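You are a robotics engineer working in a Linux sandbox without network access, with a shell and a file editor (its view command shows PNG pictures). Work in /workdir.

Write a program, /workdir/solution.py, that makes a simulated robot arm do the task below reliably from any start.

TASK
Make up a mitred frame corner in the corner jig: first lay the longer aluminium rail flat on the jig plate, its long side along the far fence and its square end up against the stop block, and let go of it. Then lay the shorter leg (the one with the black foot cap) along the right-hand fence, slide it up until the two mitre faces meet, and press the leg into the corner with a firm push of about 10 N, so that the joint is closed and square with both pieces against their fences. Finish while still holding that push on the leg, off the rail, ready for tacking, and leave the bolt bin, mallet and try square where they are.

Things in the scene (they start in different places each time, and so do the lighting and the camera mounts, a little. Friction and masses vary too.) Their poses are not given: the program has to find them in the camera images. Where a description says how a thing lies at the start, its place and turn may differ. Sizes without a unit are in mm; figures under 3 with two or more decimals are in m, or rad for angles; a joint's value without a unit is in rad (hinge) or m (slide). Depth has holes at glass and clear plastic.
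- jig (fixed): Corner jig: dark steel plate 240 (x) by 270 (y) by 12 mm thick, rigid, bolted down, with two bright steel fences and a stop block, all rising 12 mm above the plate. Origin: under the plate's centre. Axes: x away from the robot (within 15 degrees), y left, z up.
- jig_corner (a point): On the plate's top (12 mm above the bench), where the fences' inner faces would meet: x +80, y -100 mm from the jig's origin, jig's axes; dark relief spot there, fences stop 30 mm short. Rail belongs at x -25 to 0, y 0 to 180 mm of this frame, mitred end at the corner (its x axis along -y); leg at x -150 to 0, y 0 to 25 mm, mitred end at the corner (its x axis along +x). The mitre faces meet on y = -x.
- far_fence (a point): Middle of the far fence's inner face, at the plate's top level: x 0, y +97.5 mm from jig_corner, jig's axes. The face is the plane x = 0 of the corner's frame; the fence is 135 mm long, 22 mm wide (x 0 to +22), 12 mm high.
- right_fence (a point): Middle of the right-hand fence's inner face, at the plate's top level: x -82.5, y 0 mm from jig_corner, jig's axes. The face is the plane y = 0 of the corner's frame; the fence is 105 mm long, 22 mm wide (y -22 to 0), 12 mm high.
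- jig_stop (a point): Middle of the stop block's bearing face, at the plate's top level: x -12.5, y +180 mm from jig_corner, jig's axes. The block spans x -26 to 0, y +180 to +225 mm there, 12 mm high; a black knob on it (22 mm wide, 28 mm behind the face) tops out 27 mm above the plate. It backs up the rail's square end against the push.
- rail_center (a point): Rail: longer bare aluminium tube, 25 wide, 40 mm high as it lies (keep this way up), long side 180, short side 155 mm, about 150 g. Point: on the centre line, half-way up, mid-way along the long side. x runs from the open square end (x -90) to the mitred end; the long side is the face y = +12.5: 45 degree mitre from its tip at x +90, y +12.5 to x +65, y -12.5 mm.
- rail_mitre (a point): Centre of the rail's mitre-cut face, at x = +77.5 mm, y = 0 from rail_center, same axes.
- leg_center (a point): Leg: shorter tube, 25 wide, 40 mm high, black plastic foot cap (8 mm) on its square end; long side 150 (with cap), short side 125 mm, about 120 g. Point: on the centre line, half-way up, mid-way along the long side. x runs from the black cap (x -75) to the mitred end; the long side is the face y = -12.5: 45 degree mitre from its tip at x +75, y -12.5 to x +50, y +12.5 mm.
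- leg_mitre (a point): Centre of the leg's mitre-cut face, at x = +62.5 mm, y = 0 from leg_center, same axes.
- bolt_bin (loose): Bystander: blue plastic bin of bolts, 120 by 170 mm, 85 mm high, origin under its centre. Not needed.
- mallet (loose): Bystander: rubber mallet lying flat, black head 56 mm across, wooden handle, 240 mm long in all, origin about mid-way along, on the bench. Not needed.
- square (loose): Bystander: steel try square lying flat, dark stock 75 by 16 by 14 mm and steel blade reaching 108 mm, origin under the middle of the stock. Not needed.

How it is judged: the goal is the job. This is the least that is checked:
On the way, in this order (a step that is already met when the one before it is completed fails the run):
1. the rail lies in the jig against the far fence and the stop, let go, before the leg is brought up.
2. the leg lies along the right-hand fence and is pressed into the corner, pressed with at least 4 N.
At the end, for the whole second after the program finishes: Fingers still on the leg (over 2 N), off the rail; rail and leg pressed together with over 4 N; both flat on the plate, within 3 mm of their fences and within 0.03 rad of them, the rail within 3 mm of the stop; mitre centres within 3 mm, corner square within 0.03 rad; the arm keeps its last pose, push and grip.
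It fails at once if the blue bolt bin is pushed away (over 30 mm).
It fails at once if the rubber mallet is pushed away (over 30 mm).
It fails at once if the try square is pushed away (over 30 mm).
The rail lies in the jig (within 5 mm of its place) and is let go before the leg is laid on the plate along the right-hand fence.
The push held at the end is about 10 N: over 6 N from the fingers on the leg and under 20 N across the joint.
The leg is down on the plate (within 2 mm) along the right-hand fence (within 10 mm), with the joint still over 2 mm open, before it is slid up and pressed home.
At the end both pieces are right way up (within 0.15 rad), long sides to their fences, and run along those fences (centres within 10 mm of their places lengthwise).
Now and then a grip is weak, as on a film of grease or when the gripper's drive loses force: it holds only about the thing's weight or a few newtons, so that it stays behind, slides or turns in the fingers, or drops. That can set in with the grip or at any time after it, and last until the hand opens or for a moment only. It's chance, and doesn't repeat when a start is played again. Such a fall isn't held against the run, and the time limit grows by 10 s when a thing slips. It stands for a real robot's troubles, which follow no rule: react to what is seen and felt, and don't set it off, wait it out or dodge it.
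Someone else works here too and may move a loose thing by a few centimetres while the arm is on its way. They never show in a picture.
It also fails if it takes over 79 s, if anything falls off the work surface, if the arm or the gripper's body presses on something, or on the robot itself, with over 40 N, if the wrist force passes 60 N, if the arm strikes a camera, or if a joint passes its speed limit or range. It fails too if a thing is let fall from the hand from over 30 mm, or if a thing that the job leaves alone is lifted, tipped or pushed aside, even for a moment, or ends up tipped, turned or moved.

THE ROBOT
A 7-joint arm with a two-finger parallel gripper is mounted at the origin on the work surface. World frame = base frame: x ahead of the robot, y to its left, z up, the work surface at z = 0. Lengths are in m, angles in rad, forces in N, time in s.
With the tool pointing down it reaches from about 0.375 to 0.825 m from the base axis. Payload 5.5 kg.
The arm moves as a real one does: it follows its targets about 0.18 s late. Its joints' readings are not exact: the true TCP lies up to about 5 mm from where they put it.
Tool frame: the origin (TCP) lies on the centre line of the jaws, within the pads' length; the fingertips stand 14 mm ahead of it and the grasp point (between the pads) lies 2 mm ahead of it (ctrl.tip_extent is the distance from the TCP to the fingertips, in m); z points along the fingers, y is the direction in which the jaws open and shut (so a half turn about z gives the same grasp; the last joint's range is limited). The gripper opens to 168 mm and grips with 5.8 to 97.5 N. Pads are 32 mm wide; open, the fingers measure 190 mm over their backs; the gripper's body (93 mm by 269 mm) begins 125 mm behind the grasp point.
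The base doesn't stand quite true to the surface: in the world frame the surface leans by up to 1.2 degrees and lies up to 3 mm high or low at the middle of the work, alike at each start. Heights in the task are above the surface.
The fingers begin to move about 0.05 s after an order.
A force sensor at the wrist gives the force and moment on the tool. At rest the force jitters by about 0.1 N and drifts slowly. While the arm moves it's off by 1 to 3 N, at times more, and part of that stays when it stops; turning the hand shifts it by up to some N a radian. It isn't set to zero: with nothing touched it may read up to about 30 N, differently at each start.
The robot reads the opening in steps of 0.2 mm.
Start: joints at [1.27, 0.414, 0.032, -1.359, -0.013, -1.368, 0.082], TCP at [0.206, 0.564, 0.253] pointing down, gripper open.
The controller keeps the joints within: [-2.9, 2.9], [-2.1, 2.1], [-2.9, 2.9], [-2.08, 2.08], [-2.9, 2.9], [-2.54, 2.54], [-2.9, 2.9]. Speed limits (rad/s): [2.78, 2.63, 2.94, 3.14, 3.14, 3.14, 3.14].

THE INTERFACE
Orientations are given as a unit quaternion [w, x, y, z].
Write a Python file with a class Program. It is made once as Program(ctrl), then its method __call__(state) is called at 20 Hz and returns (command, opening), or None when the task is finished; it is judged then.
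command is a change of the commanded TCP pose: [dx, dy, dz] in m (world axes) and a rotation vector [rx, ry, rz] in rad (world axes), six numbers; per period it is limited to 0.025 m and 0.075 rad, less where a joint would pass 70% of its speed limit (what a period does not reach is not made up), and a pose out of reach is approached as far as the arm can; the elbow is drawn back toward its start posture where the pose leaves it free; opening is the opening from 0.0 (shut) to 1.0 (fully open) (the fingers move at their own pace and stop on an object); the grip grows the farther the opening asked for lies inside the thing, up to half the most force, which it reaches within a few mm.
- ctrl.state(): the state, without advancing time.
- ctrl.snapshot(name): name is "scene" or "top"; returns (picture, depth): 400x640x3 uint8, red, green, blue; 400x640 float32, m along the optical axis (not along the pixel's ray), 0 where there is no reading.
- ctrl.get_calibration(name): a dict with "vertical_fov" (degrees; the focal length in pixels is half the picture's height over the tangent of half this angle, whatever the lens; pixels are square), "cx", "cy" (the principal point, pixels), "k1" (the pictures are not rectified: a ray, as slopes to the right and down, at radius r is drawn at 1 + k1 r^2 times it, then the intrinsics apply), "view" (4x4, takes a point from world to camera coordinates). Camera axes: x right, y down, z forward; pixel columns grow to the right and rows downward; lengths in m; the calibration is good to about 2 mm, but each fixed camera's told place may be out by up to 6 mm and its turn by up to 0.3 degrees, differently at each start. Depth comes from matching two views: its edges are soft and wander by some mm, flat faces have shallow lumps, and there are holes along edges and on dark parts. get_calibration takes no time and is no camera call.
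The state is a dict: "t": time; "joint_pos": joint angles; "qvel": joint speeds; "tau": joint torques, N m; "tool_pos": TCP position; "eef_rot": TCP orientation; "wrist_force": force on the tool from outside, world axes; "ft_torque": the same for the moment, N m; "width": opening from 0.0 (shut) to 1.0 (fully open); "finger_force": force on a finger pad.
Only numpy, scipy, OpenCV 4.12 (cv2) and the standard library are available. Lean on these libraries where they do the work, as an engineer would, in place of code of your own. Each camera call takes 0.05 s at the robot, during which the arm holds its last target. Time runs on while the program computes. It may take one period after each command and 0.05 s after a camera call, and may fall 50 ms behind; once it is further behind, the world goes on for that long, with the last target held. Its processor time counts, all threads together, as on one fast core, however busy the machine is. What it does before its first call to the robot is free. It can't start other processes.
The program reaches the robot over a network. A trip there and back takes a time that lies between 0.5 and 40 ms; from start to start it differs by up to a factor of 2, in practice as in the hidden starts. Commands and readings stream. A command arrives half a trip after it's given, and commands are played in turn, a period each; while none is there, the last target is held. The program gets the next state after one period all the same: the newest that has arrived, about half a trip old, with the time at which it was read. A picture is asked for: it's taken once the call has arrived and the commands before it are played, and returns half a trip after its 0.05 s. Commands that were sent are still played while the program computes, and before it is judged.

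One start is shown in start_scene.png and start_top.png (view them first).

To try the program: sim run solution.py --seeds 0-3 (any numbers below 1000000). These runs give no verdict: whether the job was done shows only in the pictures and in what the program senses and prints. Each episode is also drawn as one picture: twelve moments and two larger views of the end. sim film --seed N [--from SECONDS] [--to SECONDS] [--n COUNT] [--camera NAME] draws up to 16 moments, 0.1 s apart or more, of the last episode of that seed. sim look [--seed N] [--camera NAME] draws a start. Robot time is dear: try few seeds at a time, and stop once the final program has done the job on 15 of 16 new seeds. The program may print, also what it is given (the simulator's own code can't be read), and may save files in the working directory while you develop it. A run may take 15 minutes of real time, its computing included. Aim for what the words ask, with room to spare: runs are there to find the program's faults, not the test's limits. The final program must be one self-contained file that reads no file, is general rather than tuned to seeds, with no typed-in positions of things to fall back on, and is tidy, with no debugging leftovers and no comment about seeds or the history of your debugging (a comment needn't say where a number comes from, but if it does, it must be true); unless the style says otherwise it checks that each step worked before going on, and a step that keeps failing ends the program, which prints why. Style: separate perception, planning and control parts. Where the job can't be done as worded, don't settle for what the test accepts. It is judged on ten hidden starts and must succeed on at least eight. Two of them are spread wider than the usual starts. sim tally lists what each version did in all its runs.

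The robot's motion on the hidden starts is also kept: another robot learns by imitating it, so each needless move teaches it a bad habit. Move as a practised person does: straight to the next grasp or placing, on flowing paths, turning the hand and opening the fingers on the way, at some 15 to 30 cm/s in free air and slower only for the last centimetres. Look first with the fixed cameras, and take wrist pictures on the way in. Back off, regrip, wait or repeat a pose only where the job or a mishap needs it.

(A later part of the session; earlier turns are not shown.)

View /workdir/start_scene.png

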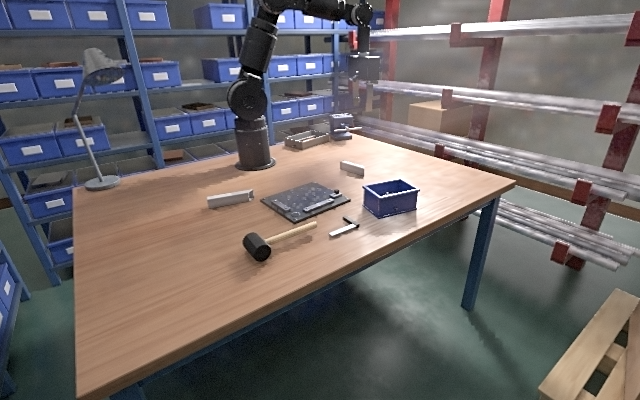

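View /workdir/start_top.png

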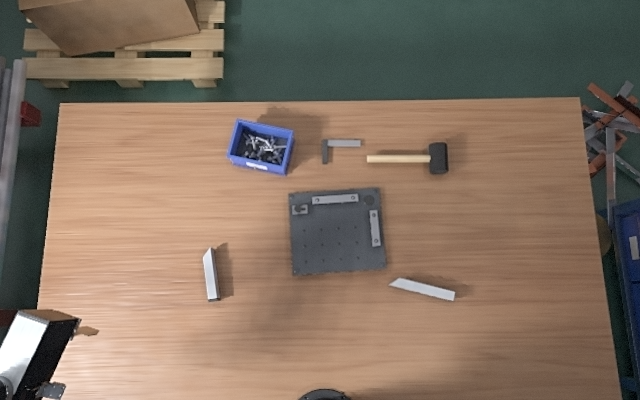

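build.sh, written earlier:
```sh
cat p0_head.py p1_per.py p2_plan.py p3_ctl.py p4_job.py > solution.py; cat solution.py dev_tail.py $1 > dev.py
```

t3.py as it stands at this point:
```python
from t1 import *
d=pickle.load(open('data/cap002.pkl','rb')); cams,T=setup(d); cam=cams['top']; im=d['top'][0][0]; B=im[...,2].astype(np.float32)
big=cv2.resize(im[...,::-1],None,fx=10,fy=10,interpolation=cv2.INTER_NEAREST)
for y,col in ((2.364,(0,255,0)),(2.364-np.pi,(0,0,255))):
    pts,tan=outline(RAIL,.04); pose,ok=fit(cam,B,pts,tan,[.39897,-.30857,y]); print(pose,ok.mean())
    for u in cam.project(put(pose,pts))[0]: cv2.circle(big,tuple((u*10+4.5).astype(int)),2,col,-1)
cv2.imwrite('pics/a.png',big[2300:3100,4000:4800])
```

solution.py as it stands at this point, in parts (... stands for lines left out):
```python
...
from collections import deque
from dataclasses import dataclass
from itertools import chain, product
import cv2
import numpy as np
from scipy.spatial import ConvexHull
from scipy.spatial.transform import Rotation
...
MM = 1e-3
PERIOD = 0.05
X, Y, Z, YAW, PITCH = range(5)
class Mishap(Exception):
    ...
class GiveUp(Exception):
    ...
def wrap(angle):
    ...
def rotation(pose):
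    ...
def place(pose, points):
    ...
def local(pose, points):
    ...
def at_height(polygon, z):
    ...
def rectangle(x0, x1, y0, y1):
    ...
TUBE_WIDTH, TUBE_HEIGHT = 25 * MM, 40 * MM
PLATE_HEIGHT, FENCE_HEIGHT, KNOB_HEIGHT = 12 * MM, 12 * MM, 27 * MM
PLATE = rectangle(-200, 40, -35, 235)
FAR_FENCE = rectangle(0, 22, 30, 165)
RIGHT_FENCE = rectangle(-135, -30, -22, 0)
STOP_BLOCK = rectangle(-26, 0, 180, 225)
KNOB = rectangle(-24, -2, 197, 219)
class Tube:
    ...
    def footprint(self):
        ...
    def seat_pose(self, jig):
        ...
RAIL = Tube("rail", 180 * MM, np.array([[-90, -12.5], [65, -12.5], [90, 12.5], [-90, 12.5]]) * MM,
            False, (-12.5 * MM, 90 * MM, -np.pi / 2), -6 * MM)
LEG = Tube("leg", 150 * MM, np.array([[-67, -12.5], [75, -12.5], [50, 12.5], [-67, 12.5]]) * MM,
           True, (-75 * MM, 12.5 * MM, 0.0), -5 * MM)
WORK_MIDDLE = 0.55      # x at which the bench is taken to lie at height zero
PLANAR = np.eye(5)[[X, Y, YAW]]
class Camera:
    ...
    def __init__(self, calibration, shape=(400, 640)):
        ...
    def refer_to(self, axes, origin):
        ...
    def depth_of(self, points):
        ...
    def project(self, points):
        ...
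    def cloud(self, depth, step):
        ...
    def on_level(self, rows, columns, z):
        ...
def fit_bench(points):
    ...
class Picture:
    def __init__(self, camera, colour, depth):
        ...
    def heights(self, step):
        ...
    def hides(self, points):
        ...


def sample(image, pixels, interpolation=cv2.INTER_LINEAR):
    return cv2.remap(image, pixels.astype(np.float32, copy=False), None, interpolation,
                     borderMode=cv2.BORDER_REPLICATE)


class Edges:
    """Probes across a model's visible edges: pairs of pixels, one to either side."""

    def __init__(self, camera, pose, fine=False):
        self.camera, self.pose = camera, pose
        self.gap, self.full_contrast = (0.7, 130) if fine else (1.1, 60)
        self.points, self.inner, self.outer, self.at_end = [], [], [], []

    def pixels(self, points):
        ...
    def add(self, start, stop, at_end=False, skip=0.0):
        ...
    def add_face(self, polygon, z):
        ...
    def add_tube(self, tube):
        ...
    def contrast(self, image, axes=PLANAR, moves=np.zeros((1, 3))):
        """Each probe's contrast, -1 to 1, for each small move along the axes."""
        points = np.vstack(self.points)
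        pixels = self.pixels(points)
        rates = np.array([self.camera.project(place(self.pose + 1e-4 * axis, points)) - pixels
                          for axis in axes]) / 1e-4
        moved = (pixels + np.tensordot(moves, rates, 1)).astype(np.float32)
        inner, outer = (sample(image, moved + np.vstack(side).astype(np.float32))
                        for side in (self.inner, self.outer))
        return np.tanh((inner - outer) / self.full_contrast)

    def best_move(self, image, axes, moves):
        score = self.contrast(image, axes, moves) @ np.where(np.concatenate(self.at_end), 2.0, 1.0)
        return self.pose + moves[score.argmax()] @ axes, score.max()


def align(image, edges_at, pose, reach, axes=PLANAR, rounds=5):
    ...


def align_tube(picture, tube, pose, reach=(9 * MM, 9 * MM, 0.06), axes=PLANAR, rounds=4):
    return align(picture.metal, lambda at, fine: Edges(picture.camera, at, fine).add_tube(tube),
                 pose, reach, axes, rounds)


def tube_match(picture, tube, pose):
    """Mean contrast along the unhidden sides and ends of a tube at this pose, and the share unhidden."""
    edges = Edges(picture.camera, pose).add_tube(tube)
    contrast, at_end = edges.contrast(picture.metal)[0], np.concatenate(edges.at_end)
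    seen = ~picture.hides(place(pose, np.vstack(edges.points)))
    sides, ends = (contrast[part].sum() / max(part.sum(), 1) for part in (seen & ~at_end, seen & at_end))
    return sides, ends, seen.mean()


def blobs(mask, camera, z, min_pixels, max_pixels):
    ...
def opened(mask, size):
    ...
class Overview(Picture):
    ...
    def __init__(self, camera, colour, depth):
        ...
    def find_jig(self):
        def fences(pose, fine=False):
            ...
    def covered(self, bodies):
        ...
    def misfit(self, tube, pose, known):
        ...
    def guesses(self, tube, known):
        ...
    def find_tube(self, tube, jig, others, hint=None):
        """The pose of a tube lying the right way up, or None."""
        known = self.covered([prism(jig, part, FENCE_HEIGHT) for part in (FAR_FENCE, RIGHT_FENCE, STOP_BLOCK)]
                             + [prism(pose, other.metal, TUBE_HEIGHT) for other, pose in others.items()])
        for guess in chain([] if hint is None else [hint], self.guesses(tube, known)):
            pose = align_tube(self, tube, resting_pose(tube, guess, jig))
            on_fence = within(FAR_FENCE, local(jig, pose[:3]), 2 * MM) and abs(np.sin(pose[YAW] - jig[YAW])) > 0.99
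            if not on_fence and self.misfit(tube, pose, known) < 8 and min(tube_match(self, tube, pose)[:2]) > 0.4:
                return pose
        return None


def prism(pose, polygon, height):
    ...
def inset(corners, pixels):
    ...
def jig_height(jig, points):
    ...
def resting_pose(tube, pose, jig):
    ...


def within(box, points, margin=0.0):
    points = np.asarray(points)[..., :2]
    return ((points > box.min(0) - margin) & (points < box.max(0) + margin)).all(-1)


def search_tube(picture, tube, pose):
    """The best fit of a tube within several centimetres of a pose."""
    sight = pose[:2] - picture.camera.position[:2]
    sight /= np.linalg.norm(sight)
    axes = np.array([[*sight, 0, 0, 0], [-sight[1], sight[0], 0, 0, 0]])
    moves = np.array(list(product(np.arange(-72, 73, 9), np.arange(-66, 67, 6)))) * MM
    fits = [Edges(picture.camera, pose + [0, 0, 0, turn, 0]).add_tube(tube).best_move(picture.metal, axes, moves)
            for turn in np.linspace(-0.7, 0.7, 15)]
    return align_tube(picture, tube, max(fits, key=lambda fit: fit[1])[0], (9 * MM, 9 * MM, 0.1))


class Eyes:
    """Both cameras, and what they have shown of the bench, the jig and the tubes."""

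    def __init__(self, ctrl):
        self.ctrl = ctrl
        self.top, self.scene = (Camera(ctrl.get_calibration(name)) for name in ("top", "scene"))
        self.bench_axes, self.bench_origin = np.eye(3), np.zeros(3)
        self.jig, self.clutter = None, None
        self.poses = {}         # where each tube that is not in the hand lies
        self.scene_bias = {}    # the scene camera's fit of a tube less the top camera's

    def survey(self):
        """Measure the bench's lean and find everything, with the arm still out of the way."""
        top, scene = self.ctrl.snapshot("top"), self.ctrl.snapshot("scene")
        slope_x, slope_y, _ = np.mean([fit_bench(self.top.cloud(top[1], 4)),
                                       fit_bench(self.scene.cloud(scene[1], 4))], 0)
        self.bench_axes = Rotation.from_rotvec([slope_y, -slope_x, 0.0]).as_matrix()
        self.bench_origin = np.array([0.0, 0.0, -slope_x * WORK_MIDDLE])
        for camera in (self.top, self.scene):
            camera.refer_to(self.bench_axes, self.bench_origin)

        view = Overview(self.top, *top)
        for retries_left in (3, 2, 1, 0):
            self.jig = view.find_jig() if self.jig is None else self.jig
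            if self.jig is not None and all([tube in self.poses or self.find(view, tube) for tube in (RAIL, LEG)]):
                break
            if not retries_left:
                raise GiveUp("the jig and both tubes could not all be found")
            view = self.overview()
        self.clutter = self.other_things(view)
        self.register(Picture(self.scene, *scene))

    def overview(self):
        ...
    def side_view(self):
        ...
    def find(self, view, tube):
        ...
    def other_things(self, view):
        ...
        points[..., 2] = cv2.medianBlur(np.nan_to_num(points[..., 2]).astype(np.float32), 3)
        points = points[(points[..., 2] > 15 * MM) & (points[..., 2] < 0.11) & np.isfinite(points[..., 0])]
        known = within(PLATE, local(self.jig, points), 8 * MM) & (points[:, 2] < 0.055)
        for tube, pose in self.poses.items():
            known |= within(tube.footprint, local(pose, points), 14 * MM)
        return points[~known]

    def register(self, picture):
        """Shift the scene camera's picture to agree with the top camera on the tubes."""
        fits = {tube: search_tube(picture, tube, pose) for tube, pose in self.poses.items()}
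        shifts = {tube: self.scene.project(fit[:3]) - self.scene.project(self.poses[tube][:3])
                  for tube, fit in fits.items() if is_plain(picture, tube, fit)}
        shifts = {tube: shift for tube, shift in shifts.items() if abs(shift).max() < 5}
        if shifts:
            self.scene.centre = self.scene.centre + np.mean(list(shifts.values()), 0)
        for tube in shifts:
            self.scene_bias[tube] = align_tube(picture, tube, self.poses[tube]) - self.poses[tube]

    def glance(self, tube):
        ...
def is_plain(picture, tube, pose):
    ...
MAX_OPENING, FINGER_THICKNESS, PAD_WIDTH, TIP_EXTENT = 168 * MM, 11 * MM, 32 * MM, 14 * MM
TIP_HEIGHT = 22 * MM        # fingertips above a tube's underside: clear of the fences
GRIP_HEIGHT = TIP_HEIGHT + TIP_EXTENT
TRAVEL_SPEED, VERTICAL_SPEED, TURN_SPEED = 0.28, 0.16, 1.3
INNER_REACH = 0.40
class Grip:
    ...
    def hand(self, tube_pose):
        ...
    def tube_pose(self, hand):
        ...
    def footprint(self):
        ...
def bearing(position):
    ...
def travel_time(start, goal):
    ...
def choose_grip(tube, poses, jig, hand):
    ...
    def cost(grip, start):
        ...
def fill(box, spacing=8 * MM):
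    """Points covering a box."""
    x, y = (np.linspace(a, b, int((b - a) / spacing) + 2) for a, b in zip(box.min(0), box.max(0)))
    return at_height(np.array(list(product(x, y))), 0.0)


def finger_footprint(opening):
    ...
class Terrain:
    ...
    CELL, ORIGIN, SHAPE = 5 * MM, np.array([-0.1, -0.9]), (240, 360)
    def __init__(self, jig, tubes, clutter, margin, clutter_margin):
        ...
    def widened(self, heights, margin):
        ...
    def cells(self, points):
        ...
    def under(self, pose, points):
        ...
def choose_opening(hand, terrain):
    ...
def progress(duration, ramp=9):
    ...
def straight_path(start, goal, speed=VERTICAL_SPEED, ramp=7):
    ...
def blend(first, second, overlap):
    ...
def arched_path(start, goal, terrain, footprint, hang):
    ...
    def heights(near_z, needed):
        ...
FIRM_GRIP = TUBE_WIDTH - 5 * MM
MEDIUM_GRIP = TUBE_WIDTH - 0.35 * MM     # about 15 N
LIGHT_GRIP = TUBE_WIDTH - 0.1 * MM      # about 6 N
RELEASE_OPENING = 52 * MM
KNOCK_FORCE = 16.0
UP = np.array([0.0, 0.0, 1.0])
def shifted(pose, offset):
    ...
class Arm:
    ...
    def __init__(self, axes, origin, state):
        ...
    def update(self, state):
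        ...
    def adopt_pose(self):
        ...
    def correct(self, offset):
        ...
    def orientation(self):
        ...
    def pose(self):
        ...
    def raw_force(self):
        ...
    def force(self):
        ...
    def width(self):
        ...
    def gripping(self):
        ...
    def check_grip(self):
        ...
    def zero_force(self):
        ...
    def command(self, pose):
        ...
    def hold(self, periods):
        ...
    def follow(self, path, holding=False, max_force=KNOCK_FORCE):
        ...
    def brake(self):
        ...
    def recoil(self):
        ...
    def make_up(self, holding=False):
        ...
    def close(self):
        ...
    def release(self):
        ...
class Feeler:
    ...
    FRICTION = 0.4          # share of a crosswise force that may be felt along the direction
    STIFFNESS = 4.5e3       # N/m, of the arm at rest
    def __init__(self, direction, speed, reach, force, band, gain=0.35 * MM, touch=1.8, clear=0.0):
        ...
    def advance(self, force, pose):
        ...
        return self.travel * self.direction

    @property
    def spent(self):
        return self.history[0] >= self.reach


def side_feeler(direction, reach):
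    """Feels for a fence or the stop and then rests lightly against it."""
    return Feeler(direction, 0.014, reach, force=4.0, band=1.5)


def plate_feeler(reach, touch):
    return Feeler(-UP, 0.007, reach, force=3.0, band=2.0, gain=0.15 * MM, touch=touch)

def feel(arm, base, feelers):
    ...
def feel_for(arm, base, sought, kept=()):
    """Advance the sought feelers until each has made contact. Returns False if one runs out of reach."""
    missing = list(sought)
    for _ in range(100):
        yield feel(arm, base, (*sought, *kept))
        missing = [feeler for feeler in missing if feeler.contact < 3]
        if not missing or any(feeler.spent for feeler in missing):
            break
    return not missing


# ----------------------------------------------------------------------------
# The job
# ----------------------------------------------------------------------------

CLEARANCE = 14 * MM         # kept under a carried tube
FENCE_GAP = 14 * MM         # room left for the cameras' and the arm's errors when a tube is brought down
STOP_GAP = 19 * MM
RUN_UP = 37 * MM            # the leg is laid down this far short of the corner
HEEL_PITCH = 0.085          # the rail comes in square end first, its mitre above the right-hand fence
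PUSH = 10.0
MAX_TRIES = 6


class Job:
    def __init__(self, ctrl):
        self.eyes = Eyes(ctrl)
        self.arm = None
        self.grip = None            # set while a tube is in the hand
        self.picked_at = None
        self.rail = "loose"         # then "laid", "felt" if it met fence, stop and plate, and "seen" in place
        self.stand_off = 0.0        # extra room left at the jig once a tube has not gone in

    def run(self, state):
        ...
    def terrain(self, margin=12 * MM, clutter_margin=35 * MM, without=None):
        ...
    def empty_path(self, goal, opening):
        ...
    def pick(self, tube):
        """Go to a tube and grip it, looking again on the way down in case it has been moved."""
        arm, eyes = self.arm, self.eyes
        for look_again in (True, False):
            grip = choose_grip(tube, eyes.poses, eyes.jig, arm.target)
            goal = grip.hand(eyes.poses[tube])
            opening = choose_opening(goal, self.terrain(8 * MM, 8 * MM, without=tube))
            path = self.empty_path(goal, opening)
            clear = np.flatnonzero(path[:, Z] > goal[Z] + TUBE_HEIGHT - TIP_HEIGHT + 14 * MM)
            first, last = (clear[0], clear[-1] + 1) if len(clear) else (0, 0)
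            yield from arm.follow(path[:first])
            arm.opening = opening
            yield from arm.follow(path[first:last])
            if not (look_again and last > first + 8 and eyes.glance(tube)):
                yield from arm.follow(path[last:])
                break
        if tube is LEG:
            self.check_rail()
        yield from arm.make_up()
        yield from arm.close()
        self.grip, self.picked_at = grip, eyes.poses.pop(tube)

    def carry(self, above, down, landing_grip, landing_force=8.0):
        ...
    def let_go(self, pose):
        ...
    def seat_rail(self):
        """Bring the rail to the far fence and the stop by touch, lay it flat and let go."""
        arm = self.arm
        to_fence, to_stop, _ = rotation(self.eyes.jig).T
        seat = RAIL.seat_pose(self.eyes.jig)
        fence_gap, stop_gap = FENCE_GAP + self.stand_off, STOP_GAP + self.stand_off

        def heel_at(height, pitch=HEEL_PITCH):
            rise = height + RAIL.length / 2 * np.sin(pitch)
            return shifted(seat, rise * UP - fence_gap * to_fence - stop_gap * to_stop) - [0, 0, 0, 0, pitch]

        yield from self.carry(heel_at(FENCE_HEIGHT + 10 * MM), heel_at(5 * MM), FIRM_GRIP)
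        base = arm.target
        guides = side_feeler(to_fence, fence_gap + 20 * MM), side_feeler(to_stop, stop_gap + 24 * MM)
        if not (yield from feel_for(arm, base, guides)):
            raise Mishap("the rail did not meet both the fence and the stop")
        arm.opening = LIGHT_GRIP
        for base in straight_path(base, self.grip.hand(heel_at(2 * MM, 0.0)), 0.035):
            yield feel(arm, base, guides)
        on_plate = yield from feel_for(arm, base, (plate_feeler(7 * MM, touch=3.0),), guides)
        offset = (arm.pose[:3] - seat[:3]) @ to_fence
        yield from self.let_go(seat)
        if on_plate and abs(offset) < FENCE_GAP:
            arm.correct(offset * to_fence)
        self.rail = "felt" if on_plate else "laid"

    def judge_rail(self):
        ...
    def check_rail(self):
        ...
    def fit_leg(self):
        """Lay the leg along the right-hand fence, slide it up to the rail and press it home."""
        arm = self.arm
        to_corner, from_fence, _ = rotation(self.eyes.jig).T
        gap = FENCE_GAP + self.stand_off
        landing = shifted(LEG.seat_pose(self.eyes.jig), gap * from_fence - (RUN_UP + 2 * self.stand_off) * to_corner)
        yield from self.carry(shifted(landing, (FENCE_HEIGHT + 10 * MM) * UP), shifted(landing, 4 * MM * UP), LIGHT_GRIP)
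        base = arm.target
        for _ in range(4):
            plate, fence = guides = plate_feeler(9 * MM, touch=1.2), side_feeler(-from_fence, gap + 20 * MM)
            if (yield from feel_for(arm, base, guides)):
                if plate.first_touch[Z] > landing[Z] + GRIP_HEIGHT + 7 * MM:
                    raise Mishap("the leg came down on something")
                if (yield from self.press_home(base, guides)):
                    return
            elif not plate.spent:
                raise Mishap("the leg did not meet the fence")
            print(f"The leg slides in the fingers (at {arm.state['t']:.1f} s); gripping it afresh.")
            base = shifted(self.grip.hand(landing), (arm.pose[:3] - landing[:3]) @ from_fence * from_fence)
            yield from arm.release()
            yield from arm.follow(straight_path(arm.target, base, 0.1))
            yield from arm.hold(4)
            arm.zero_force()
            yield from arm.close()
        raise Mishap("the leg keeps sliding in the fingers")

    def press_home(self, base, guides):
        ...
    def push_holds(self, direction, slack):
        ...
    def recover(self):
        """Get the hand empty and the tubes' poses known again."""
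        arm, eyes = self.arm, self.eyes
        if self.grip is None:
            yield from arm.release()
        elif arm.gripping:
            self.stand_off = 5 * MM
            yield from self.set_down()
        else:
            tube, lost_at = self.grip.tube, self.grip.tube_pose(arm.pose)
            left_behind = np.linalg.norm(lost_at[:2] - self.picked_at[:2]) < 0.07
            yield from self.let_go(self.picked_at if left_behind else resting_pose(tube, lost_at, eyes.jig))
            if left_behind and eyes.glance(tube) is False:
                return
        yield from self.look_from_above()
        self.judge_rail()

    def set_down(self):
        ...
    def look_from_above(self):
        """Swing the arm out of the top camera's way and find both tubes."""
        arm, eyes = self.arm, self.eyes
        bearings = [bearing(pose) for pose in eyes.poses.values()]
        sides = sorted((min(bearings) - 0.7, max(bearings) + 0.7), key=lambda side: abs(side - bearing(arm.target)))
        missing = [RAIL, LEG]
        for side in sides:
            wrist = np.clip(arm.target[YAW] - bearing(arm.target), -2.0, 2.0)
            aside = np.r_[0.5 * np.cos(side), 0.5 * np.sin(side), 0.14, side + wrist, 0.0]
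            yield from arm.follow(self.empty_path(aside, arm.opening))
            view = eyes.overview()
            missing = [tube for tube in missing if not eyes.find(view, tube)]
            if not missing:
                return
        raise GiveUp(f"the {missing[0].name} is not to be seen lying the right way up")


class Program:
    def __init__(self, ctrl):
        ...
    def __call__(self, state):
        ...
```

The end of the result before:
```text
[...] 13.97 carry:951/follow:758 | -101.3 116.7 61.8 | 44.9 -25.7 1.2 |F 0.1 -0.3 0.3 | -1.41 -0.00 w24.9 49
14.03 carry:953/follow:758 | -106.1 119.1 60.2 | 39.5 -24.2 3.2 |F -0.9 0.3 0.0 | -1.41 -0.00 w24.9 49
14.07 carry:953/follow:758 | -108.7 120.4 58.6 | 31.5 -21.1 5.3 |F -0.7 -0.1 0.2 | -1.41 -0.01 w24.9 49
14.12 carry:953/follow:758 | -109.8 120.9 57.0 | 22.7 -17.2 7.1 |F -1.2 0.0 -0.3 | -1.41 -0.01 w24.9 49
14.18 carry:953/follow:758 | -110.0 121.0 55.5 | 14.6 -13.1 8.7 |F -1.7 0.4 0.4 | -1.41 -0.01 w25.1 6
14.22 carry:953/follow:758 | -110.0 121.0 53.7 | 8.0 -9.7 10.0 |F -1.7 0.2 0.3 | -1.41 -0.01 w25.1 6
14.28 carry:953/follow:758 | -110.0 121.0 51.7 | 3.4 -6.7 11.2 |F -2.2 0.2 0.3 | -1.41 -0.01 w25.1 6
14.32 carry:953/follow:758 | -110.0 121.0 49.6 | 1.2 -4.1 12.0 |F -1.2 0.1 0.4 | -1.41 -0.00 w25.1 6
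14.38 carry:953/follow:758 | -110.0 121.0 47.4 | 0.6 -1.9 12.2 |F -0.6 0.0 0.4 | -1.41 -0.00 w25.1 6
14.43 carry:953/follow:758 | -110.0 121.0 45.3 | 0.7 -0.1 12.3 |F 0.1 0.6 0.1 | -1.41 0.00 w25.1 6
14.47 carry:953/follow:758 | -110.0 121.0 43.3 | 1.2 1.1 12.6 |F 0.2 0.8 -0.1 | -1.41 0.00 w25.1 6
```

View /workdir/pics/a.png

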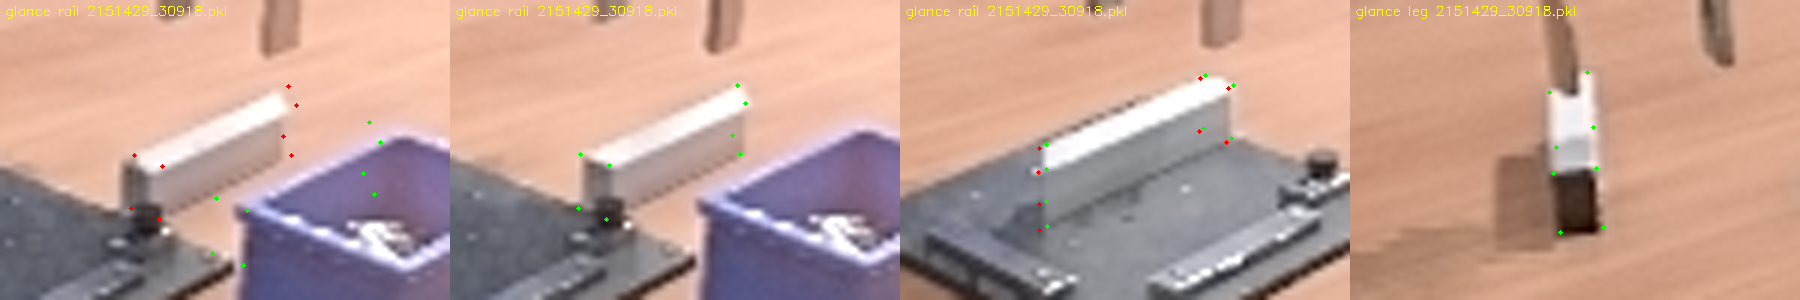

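```bash
cd /workdir; cat t5.py; ls old | head -40; cat > t6.py <<'E'
exec(open('solution.py').read())
import pickle,sys,glob,time
np.set_printoptions(precision=2,suppress=True,linewidth=200)
class Look:
    def __init__(s,picture,tube,pose,pad=3*MM):
        s.camera,s.pose=picture.camera,pose
        half=np.array([tube.length/2+pad,TUBE_WIDTH/2+pad])
        pts=np.mgrid[-half[0]:half[0]:60j,-half[1]:half[1]:12j,0:TUBE_HEIGHT+pad/2:16j].reshape(3,-1).T
        pts=pts[s.camera.depth_of(place(pose,pts)).argsort()]
        px=np.round(s.camera.project(place(pose,pts)))
        s.points=pts[np.unique(px@[1,1000],return_index=True)[1]]
        v=sample(picture.metal,s.camera.project(place(pose,s.points))[None])[0]; v=v-v.mean(); s.v=v/np.linalg.norm(v)
    def match(s,image,pose,axes,moves):
        px=s.camera.project(place(pose,s.points))
        rates=np.array([s.camera.project(place(pose+1e-4*a,s.points))-px for a in axes])/1e-4
        v=sample(image,px+np.tensordot(moves,rates,1)); v-=v.mean(1,keepdims=True)
        return v@s.v/(np.linalg.norm(v,axis=1)+1e-6)
class F:
    def __init__(s,e): s.e=e; s.k=0
    def get_calibration(s,n): return s.e['cal'][n]
    def snapshot(s,n): p=s.e['pics'][s.k]; s.k+=1; assert p[0]==n; return p[2],p[3].astype(np.float32)
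for fn in sorted(glob.glob('old/run*')+glob.glob('data/run*')):
    e=pickle.load(open(fn,'rb'))
    if 'ev' not in e: continue
    f=F(e); ey=Eyes(f)
    try: ey.survey()
    except Exception as x: print(fn,'fail',x); continue
    ref=Picture(ey.scene,e['pics'][1][2],e['pics'][1][3].astype(np.float32)); done=set()
    for k,name,tn,args,r,before,after in e['ev']:
        if name!='glance' or tn in done or k>=len(e['pics']): continue
        done.add(tn); tb=RAIL if tn=='rail' else LEG
        pic=Picture(ey.scene,e['pics'][k][2],e['pics'][k][3].astype(np.float32))
        t=time.process_time(); L=Look(ref,tb,ey.poses[tb]); t1=time.process_time()
        pose=ey.poses[tb]; sight=pose[:2]-ey.scene.position[:2]; sight/=np.linalg.norm(sight)
        axes=np.array([[*sight,0,0,0],[-sight[1],sight[0],0,0,0],[0,0,0,1,0]])
        moves=np.array(list(product(np.arange(-72,73,9)*MM,np.arange(-66,67,6)*MM,np.linspace(-.3,.3,5))))
        sc=L.match(pic.metal,pose,axes,moves); b=sc.argmax(); far=np.linalg.norm(moves[:,:2]-moves[b,:2],axis=1)>.04
        p=pose+moves[b]@axes; mv=np.array(list(product(np.linspace(-1,1,5),repeat=3)))*[.009,.006,.1]
        for i in range(4):
            s2=L.match(pic.metal,p,axes,mv*.5**i); p=p+(mv*.5**i)[s2.argmax()]@axes
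        print(fn[-18:],tn,len(L.points),'old',r,(after-before)[[0,1,3]]*1e3,'new',(p-pose)[[0,1,3]]*1e3,'score %.2f far %.2f still %.2f'%(s2.max(),sc[far].max(),L.match(pic.metal,pose,axes,np.zeros((1,3)))[0]),'%.0f %.0f ms'%((t1-t)*1e3,(time.process_time()-t1)*1e3))
E
OMP_NUM_THREADS=1 OPENBLAS_NUM_THREADS=1 python3 t6.py
```

```text
exec(open('solution.py').read())
import pickle
np.set_printoptions(precision=1,suppress=True,linewidth=200,floatmode='fixed')
class C:
    def __init__(s,d): s.d=d
    def snapshot(s,n): return s.d[n][0]
    def get_calibration(s,n): return s.d[n+'_cal']
ims=[]
for line in open('caps.txt'):
    _,seed,f=line.split(); d=pickle.load(open(f,'rb')); e=Eyes(C(d)); ims.append(d['top'][0][0][70:380,110:550,::-1].copy()); cv2.putText(ims[-1],seed,(5,20),0,.7,(0,255,255),2)
    try: e.survey()
    except GiveUp as x: print(seed,'FAIL',x,e.jig,[t.name for t in e.poses]); continue
    sc=e.side_view(); h=np.array([.206,.564,.253,1.22,0]); out=[]
    for t in (RAIL,LEG):
        g=choose_grip(t,e.poses,e.jig,h); p=g.hand(e.poses[t]); h=g.hand(t.seat_pose(e.jig))
        T=Terrain(e.jig,{},e.clutter,.008,.008)
        out.append('%s r%.2f rel%5.2f/%5.2f op%d %s m%s'%(t.name,np.hypot(*p[:2]),p[3]-bearing(p),h[3]-bearing(h),choose_opening(p,T)*1e3,t in e.scene_bias,np.array(tube_match(sc,t,e.poses[t]+e.scene_bias.get(t,0)))))
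    print(seed,'jig',e.jig[[0,1,3]]*100,*out)
cv2.imwrite('pics/all.png',cv2.resize(np.vstack([np.hstack(ims[i:i+5]) for i in range(0,40,5)]),None,fx=.8,fy=.8,interpolation=cv2.INTER_AREA))
run_2146462_11906.pkl
run_2146505_11903.pkl
run_2146605_11901.pkl
run_2146648_11904.pkl
run_2148357_18328.pkl
run_2148363_18332.pkl
run_2148370_18329.pkl
run_2148385_18330.pkl
run_2149121_21514.pkl
run_2149129_21512.pkl
run_2149137_21511.pkl
run_2149194_21513.pkl
_2151065_28900.pkl rail 364 old True [-18.41 -13.92   6.08] new [-18.85 -10.55 -12.5 ] score 0.96 far 0.72 still 0.30 2 18 ms
_2151065_28900.pkl leg 542 old False [0. 0. 0.] new [0. 0. 0.] score 0.99 far 0.59 still 0.99 2 23 ms
_2151219_29927.pkl rail 438 old False [0. 0. 0.] new [-0.4  0.4  0. ] score 0.98 far 0.61 still 0.98 2 25 ms
_2151219_29927.pkl leg 558 old False [0. 0. 0.] new [ 0.12  0.35 -6.25] score 0.98 far 0.64 still 0.98 1 22 ms
_2151429_30918.pkl rail 454 old True [82.56 -2.62  3.71] new [  0.44 -11.28  -6.25] score 0.95 far 0.68 still 0.88 2 9 ms
_2151429_30918.pkl leg 288 old False [0. 0. 0.] new [ 0.13  0.35 -6.25] score 0.96 far 0.70 still 0.96 2 6 ms
_2146462_11906.pkl rail 232 old False [0. 0. 0.] new [ 1.52 -0.83  0.  ] score 0.97 far 0.75 still 0.97 2 5 ms
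_2146462_11906.pkl leg 704 old False [0. 0. 0.] new [  1.63  -0.45 -12.5 ] score 0.92 far 0.56 still 0.92 2 32 ms
_2146505_11903.pkl rail 534 old True [-11.87  21.34  -3.04] new [-10.96  20.9    0.  ] score 0.97 far 0.63 still 0.54 2 12 ms
_2146505_11903.pkl leg 235 old False [0. 0. 0.] new [0. 0. 0.] score 0.99 far 0.79 still 0.99 2 5 ms
_2146605_11901.pkl rail 769 old True [ 17.08 -10.8   -6.75] new [17.02 -8.92  6.25] score 0.97 far 0.69 still 0.60 2 28 ms
_2146605_11901.pkl leg 328 old False [0. 0. 0.] new [ 0.66 -0.13  6.25] score 0.96 far 0.57 still 0.96 2 8 ms
_2146648_11904.pkl rail 726 old False [0. 0. 0.] new [ 0.    0.   -6.25] score 0.99 far 0.82 still 0.99 2 24 ms
_2146648_11904.pkl leg 345 old False [0. 0. 0.] new [  2.52   0.13 -12.5 ] score 0.97 far 0.79 still 0.96 2 8 ms
_2148357_18328.pkl rail 204 old False [0. 0. 0.] new [ 0.4  -0.39  6.25] score 0.98 far 0.71 still 0.98 2 5 ms
_2148357_18328.pkl leg 313 old False [0. 0. 0.] new [ 0.13  0.35 -6.25] score 0.99 far 0.68 still 0.99 2 6 ms
_2148363_18332.pkl rail 724 old False [0. 0. 0.] new [0. 0. 0.] score 1.00 far 0.78 still 1.00 2 15 ms
_2148363_18332.pkl leg 316 old False [0. 0. 0.] new [ 0.39 -0.41  6.25] score 1.00 far 0.64 still 1.00 2 7 ms
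_2148370_18329.pkl rail 461 old True [ 7.48 13.92 39.79] new [  7.86  12.54 -12.5 ] score 0.98 far 0.80 still 0.80 2 11 ms
_2148370_18329.pkl leg 652 old False [0. 0. 0.] new [0.21 0.72 6.25] score 0.98 far 0.70 still 0.97 2 14 ms
_2148385_18330.pkl rail 364 old True [-18.68 -14.19   0.  ] new [-18.74 -11.22  -6.25] score 0.97 far 0.74 still 0.31 2 8 ms
_2148385_18330.pkl leg 542 old False [0. 0. 0.] new [0. 0. 0.] score 0.99 far 0.60 still 0.99 2 12 ms
_2149121_21514.pkl rail 430 old False [0. 0. 0.] new [ 0.67 -0.1   0.  ] score 0.98 far 0.75 still 0.98 2 9 ms
_2149121_21514.pkl leg 886 old False [0. 0. 0.] new [0. 0. 0.] score 0.99 far 0.56 still 0.99 2 20 ms
_2149129_21512.pkl rail 713 old False [0. 0. 0.] new [0. 0. 0.] score 1.00 far 0.75 still 1.00 2 15 ms
_2149129_21512.pkl leg 390 old None [0. 0. 0.] new [  0.55  -1.05 -31.25] score 0.90 far 0.76 still 0.89 2 8 ms
_2149137_21511.pkl rail 461 old True [ 7.48 13.92 39.79] new [  7.86  12.54 -12.5 ] score 0.98 far 0.80 still 0.80 2 10 ms
_2149137_21511.pkl leg 652 old False [0. 0. 0.] new [0.21 0.72 6.25] score 0.97 far 0.70 still 0.97 2 14 ms
_2149194_21513.pkl rail 364 old True [-18.68 -14.19   0.  ] new [-18.74 -11.22  -6.25] score 0.97 far 0.74 still 0.31 2 8 ms
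_2149194_21513.pkl leg 542 old False [0. 0. 0.] new [0. 0. 0.] score 0.99 far 0.59 still 0.99 2 11 ms
```

```bash
cd /workdir; python3 - <<'E'
import re
p=open('p1_per.py').read()
a=p.index('def search_tube('); b=p.index('class Eyes:')
p=p[:a]+'''class Appearance:
    """How a lying tube and its rim look in a picture, by which it is found in later ones."""

    def __init__(self, picture, tube, pose):
        self.camera = picture.camera
        x, y = tube.footprint.max(0) + 3 * MM
        points = np.mgrid[-x:x:60j, -y:y:12j, 0:TUBE_HEIGHT + 1.5 * MM:16j].reshape(3, -1).T
        points = points[self.camera.depth_of(place(pose, points)).argsort()]
        pixels = self.camera.project(place(pose, points))
        nearest = np.unique(np.round(pixels) @ [1, 1e4], return_index=True)[1]      # one point to a pixel
        self.points = points[nearest]
        self.pattern = normalised(sample(picture.metal, pixels[None, nearest]))[0]

    def search(self, picture, pose):
        """The best fit within several centimetres of a pose, and its correlation."""
        ahead = (pose[:2] - self.camera.position[:2]) / np.linalg.norm(pose[:2] - self.camera.position[:2])
        axes = np.array([[*ahead * 9 * MM, 0, 0, 0], [-ahead[1] * 6 * MM, ahead[0] * 6 * MM, 0, 0, 0], [0, 0, 0, 0.15, 0]])
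        grids = [grid(range(-8, 9), range(-11, 12), range(-2, 3))]
        grids += [grid(*[range(-2, 3)] * 3) / divisor for divisor in (2, 4, 8, 16)]
        for moves in grids:
            pixels = moved_pixels(self.camera, pose, self.points, axes, moves)
            match = normalised(sample(picture.metal, pixels)) @ self.pattern
            pose = pose + moves[match.argmax()] @ axes
        return pose, match.max()


def normalised(rows):
    rows = rows - rows.mean(1, keepdims=True)
    return rows / (np.linalg.norm(rows, axis=1, keepdims=True) + 1e-6)


'''+p[b:]
p=p.replace('''        self.scene_bias = {}    # the scene camera's fit of a tube less the top camera's
''','''        self.appearances = {}   # how each looked from the side
''')
p=p.replace('''        self.register(Picture(self.scene, *scene))
''','''        self.memorise(Picture(self.scene, *scene))
''')
a=p.index('    def register(')
p=p[:a]+'''    def memorise(self, picture):
        """Shift the scene camera to agree with the top camera on the tubes, and note how they look."""
        axes = np.c_[self.scene.axes[:2], np.zeros((2, 2))]
        moves = grid(*[range(-20, 21, 2)] * 2) * MM
        score = sum(Edges(self.scene, pose).add_tube(tube).contrast(picture.metal, axes, moves).mean(1)
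                    for tube, pose in self.poses.items())
        self.scene.position = self.scene.position - moves[score.argmax()] @ axes[:, :3]
        self.appearances = {tube: Appearance(picture, tube, pose) for tube, pose in self.poses.items()}

    def glance(self, tube):
        """Check a lying tube from the side. Returns whether it has moved, or None if it is not seen."""
        pose = self.poses[tube]
        fit, match = self.appearances[tube].search(self.side_view(), pose)
        if match < 0.85:
            return None
        if abs(fit[YAW] - pose[YAW]) < 0.06:
            fit[YAW] = pose[YAW]
        moved = bool(np.linalg.norm(fit[:2] - pose[:2]) > 5 * MM or fit[YAW] != pose[YAW])
        if moved:
            self.poses[tube] = resting_pose(tube, fit, self.jig)
        return moved


'''
p=p.replace('''class Edges:
''','''def grid(*ranges):
    return np.array(list(product(*ranges)), float)


def moved_pixels(camera, pose, points, axes, moves):
    """Where a thing's points are drawn after each small move of its pose along the axes."""
    pixels = camera.project(place(pose, points))
    rates = np.array([camera.project(place(pose + 1e-4 * axis, points)) - pixels for axis in axes]) / 1e-4
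    return (pixels + np.tensordot(moves, rates, 1)).astype(np.float32)


class Edges:
''')
a=p.index('        points = np.vstack(self.points)\n        pixels = self.pixels(points)'); b=p.index('        inner, outer = (sample')
p=p[:a]+'        moved = moved_pixels(self.camera, self.pose, np.vstack(self.points), axes, moves)\n'+p[b:]
a=p.index('    def best_move('); b=p.index('def tube_match(')
p=p[:a]+'''
def align(image, edges_at, pose, reach, rounds):
    """Move a model, within `reach` in x, y and yaw, until its edges lie on the image's."""
    moves = grid(*[np.linspace(-1, 1, 7)] * 3) * reach
    for k in range(rounds):
        edges = edges_at(pose, k > 0)
        score = edges.contrast(image, PLANAR, moves) @ np.where(np.concatenate(edges.at_end), 2.0, 1.0)
        pose, moves = pose + moves[score.argmax()] @ PLANAR, 0.45 * moves
    return pose


'''+p[b:]
p=p.replace('''            pose = align_tube(self, tube, resting_pose(tube, guess, jig))
''','''            pose = align(self.metal, lambda at, fine: Edges(self.camera, at, fine).add_tube(tube),
                         resting_pose(tube, guess, jig), (9 * MM, 9 * MM, 0.06), rounds=4)
''')
open('p1_per.py','w').write(p)
p=open('p2_plan.py').read()
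p=p.replace("return at_height(np.array(list(product(x, y))), 0.0)","return grid(x, y, [0.0])")
open('p2_plan.py','w').write(p)

p=open('p3_ctl.py').read()
p=p.replace('''def side_feeler(direction, reach):
    """Feels for a fence or the stop and then rests lightly against it."""
    return Feeler(direction, 0.014, reach, force=4.0, band=1.5)''','''def side_feeler(direction, gap):
    """Feels for a fence or the stop, expected `gap` away, and then rests lightly against it."""
    return Feeler(direction, 0.014, 2 * gap + 7 * MM, force=4.0, band=1.5, clear=gap - 14 * MM)''')
p=p.replace("for _ in range(100):","for _ in range(120):")
open('p3_ctl.py','w').write(p)

p=open('p4_job.py').read()
p=p.replace('''FENCE_GAP = 14 * MM         # room left for the cameras' and the arm's errors when a tube is brought down
STOP_GAP = 19 * MM
''','''GAP = 14 * MM               # room left for the cameras' and the arm's errors when a tube is brought down
''')
p=p.replace('''        self.stand_off = 0.0        # extra room left at the jig once a tube has not gone in
''','''        self.stand_off = {RAIL: 0.0, LEG: 0.0}      # extra room left once a tube has not gone in
''')
p=p.replace('''        fence_gap, stop_gap = FENCE_GAP + self.stand_off, STOP_GAP + self.stand_off
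''','''        # A camera's error along the rail and that at the stop add up the more the rail is turned.
        fence_gap = GAP + self.stand_off[RAIL]
        stop_gap = fence_gap + (2 + 10 * abs(np.sin((seat[YAW] - self.picked_at[YAW]) / 2))) * MM
''')
p=p.replace("side_feeler(to_fence, fence_gap + 20 * MM), side_feeler(to_stop, stop_gap + 24 * MM)","side_feeler(to_fence, fence_gap), side_feeler(to_stop, stop_gap)")
p=p.replace("abs(offset) < FENCE_GAP","abs(offset) < GAP")
p=p.replace('''        gap = FENCE_GAP + self.stand_off
        landing = shifted(LEG.seat_pose(self.eyes.jig), gap * from_fence - (RUN_UP + 2 * self.stand_off) * to_corner)
''','''        gap, run_up = GAP + self.stand_off[LEG], RUN_UP + self.stand_off[LEG]
        landing = shifted(LEG.seat_pose(self.eyes.jig), gap * from_fence - run_up * to_corner)
''')
p=p.replace("side_feeler(-from_fence, gap + 20 * MM)","side_feeler(-from_fence, gap)")
p=p.replace('''        arm, eyes = self.arm, self.eyes
        for look_again in (True, False):''','''        arm, eyes = self.arm, self.eyes
        if self.grip is not None:
            return
        for look_again in (True, False):''')
p=p.replace('''        """Get the hand empty and the tubes' poses known again."""''','''        """Get ready for another try: with more room at the jig, or with the tubes found and gripped afresh."""''')
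p=p.replace('''        elif arm.gripping:
            self.stand_off = 5 * MM
            yield from self.set_down()''','''        elif arm.gripping and not self.stand_off[self.grip.tube]:
            self.stand_off[self.grip.tube] = 8 * MM
            return
        elif arm.gripping:
            yield from self.set_down()''')
p=p.replace('''            if not missing:
                return
        raise GiveUp(f"the {missing''','''            if not missing:
                eyes.memorise(eyes.side_view())
                return
        raise GiveUp(f"the {missing''')
open('p4_job.py','w').write(p)
E
sh build.sh; cat > t6.py <<'E'
exec(open('solution.py').read())
import pickle,sys,glob,time
np.set_printoptions(precision=2,suppress=True,linewidth=200)
class F:
    def __init__(s,e): s.e=e; s.k=0
    def get_calibration(s,n): return s.e['cal'][n]
    def snapshot(s,n): p=s.e['pics'][s.k]; s.k+=1; assert p[0]==n; return p[2],p[3].astype(np.float32)
for fn in sorted(glob.glob('old/run*')+glob.glob('data/run*')):
    e=pickle.load(open(fn,'rb'))
    f=F(e); ey=Eyes(f); ey.survey(); done=set()
    for k,name,tn,args,r,before,after in e['ev']:
        if name!='glance' or tn in done or k>=len(e['pics']): continue
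        done.add(tn); tb=RAIL if tn=='rail' else LEG; f.k=k; pose=ey.poses[tb]
        t=time.process_time(); p,m=ey.appearances[tb].search(ey.side_view(),pose)
        print(fn[-18:],tn,'old',r,(after-before)[[0,1,3]]*1e3,'new',(p-pose)[[0,1,3]]*1e3,'%.2f %.0f ms'%(m,(time.process_time()-t)*1e3))
E
OMP_NUM_THREADS=1 OPENBLAS_NUM_THREADS=1 python3 t6.py
cat > t7.py <<'E'
exec(open('solution.py').read())
import pickle
class C:
    def __init__(s,d): s.d=d
    def snapshot(s,n): return s.d[n][0]
    def get_calibration(s,n): return s.d[n+'_cal']
rows=[]
for line in open('caps.txt'):
    _,seed,f=line.split(); d=pickle.load(open(f,'rb')); e=Eyes(C(d)); e.survey(); cam=e.scene; im=d['scene'][0][0]
    for tb in (RAIL,LEG):
        p=e.poses[tb]; c=np.round(cam.project(p[:3]+[0,0,.02])).astype(int); o=np.clip(c-[30,20],0,[580,360])
        a=cv2.resize(im[o[1]:o[1]+40,o[0]:o[0]+60,::-1],None,fx=3,fy=3,interpolation=cv2.INTER_CUBIC)
        for u in cam.project(prism(p,tb.metal,.04)): cv2.circle(a,tuple(((u-o)*3+1).astype(int).tolist()),1,(0,0,255),-1)
        cv2.putText(a,seed,(2,12),0,.45,(0,255,255)); rows.append(a)
cv2.imwrite('pics/a.png',np.vstack([np.hstack(rows[i:i+10]) for i in range(0,80,10)]))
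E
python3 t7.py
```

View /workdir/pics/a.png

```text
_2151065_28900.pkl rail old True [-18.41 -13.92   6.08] new [-15.92 -14.82   0.  ] 0.95 23 ms
_2151065_28900.pkl leg old False [0. 0. 0.] new [0. 0. 0.] 0.99 21 ms
_2151219_29927.pkl rail old False [0. 0. 0.] new [-0.66  0.13  9.38] 0.98 10 ms
_2151219_29927.pkl leg old False [0. 0. 0.] new [ 0.25  0.71 -9.37] 0.98 22 ms
_2151429_30918.pkl rail old True [82.56 -2.62  3.71] new [  0.46 -11.28   0.  ] 0.95 11 ms
_2151429_30918.pkl leg old False [0. 0. 0.] new [  0.26   0.7  -18.75] 0.96 7 ms
_2146462_11906.pkl rail old False [0. 0. 0.] new [ 1.52 -0.83  0.  ] 0.97 6 ms
_2146462_11906.pkl leg old False [0. 0. 0.] new [ 1.73 -0.09 -9.38] 0.93 32 ms
_2146505_11903.pkl rail old True [-11.87  21.34  -3.04] new [-10.36  20.76   0.  ] 0.97 14 ms
_2146505_11903.pkl leg old False [0. 0. 0.] new [0. 0. 0.] 0.99 6 ms
_2146605_11901.pkl rail old True [ 17.08 -10.8   -6.75] new [17.42 -9.45  0.  ] 0.98 33 ms
_2146605_11901.pkl leg old False [0. 0. 0.] new [0.   0.   9.37] 0.96 9 ms
_2146648_11904.pkl rail old False [0. 0. 0.] new [0. 0. 0.] 0.99 21 ms
_2146648_11904.pkl leg old False [0. 0. 0.] new [  4.91   0.91 -46.88] 0.97 9 ms
_2148357_18328.pkl rail old False [0. 0. 0.] new [0.   0.   9.37] 0.98 5 ms
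_2148357_18328.pkl leg old False [0. 0. 0.] new [ 0.14  0.35 -9.38] 0.99 7 ms
_2148363_18332.pkl rail old False [0. 0. 0.] new [0. 0. 0.] 1.00 16 ms
_2148363_18332.pkl leg old False [0. 0. 0.] new [ 0.39 -0.41  9.38] 1.00 8 ms
_2148370_18329.pkl rail old True [ 7.48 13.92 39.79] new [ 8.62 12.39 -9.37] 0.97 12 ms
_2148370_18329.pkl leg old False [0. 0. 0.] new [ 0.32  1.08 -9.37] 0.98 15 ms
_2148385_18330.pkl rail old True [-18.68 -14.19   0.  ] new [-18.6  -11.94   0.  ] 0.97 8 ms
_2148385_18330.pkl leg old False [0. 0. 0.] new [0. 0. 0.] 0.99 12 ms
_2149121_21514.pkl rail old False [0. 0. 0.] new [0. 0. 0.] 0.98 10 ms
_2149121_21514.pkl leg old False [0. 0. 0.] new [0. 0. 0.] 0.98 28 ms
_2149129_21512.pkl rail old False [0. 0. 0.] new [0. 0. 0.] 1.00 17 ms
_2149129_21512.pkl leg old None [0. 0. 0.] new [  1.22  -1.17 -37.5 ] 0.90 10 ms
_2149137_21511.pkl rail old True [ 7.48 13.92 39.79] new [ 8.62 12.39 -9.37] 0.97 11 ms
_2149137_21511.pkl leg old False [0. 0. 0.] new [ 0.32  1.08 -9.37] 0.97 16 ms
_2149194_21513.pkl rail old True [-18.68 -14.19   0.  ] new [-18.6  -11.94   0.  ] 0.97 8 ms
_2149194_21513.pkl leg old False [0. 0. 0.] new [0. 0. 0.] 0.99 12 ms
```

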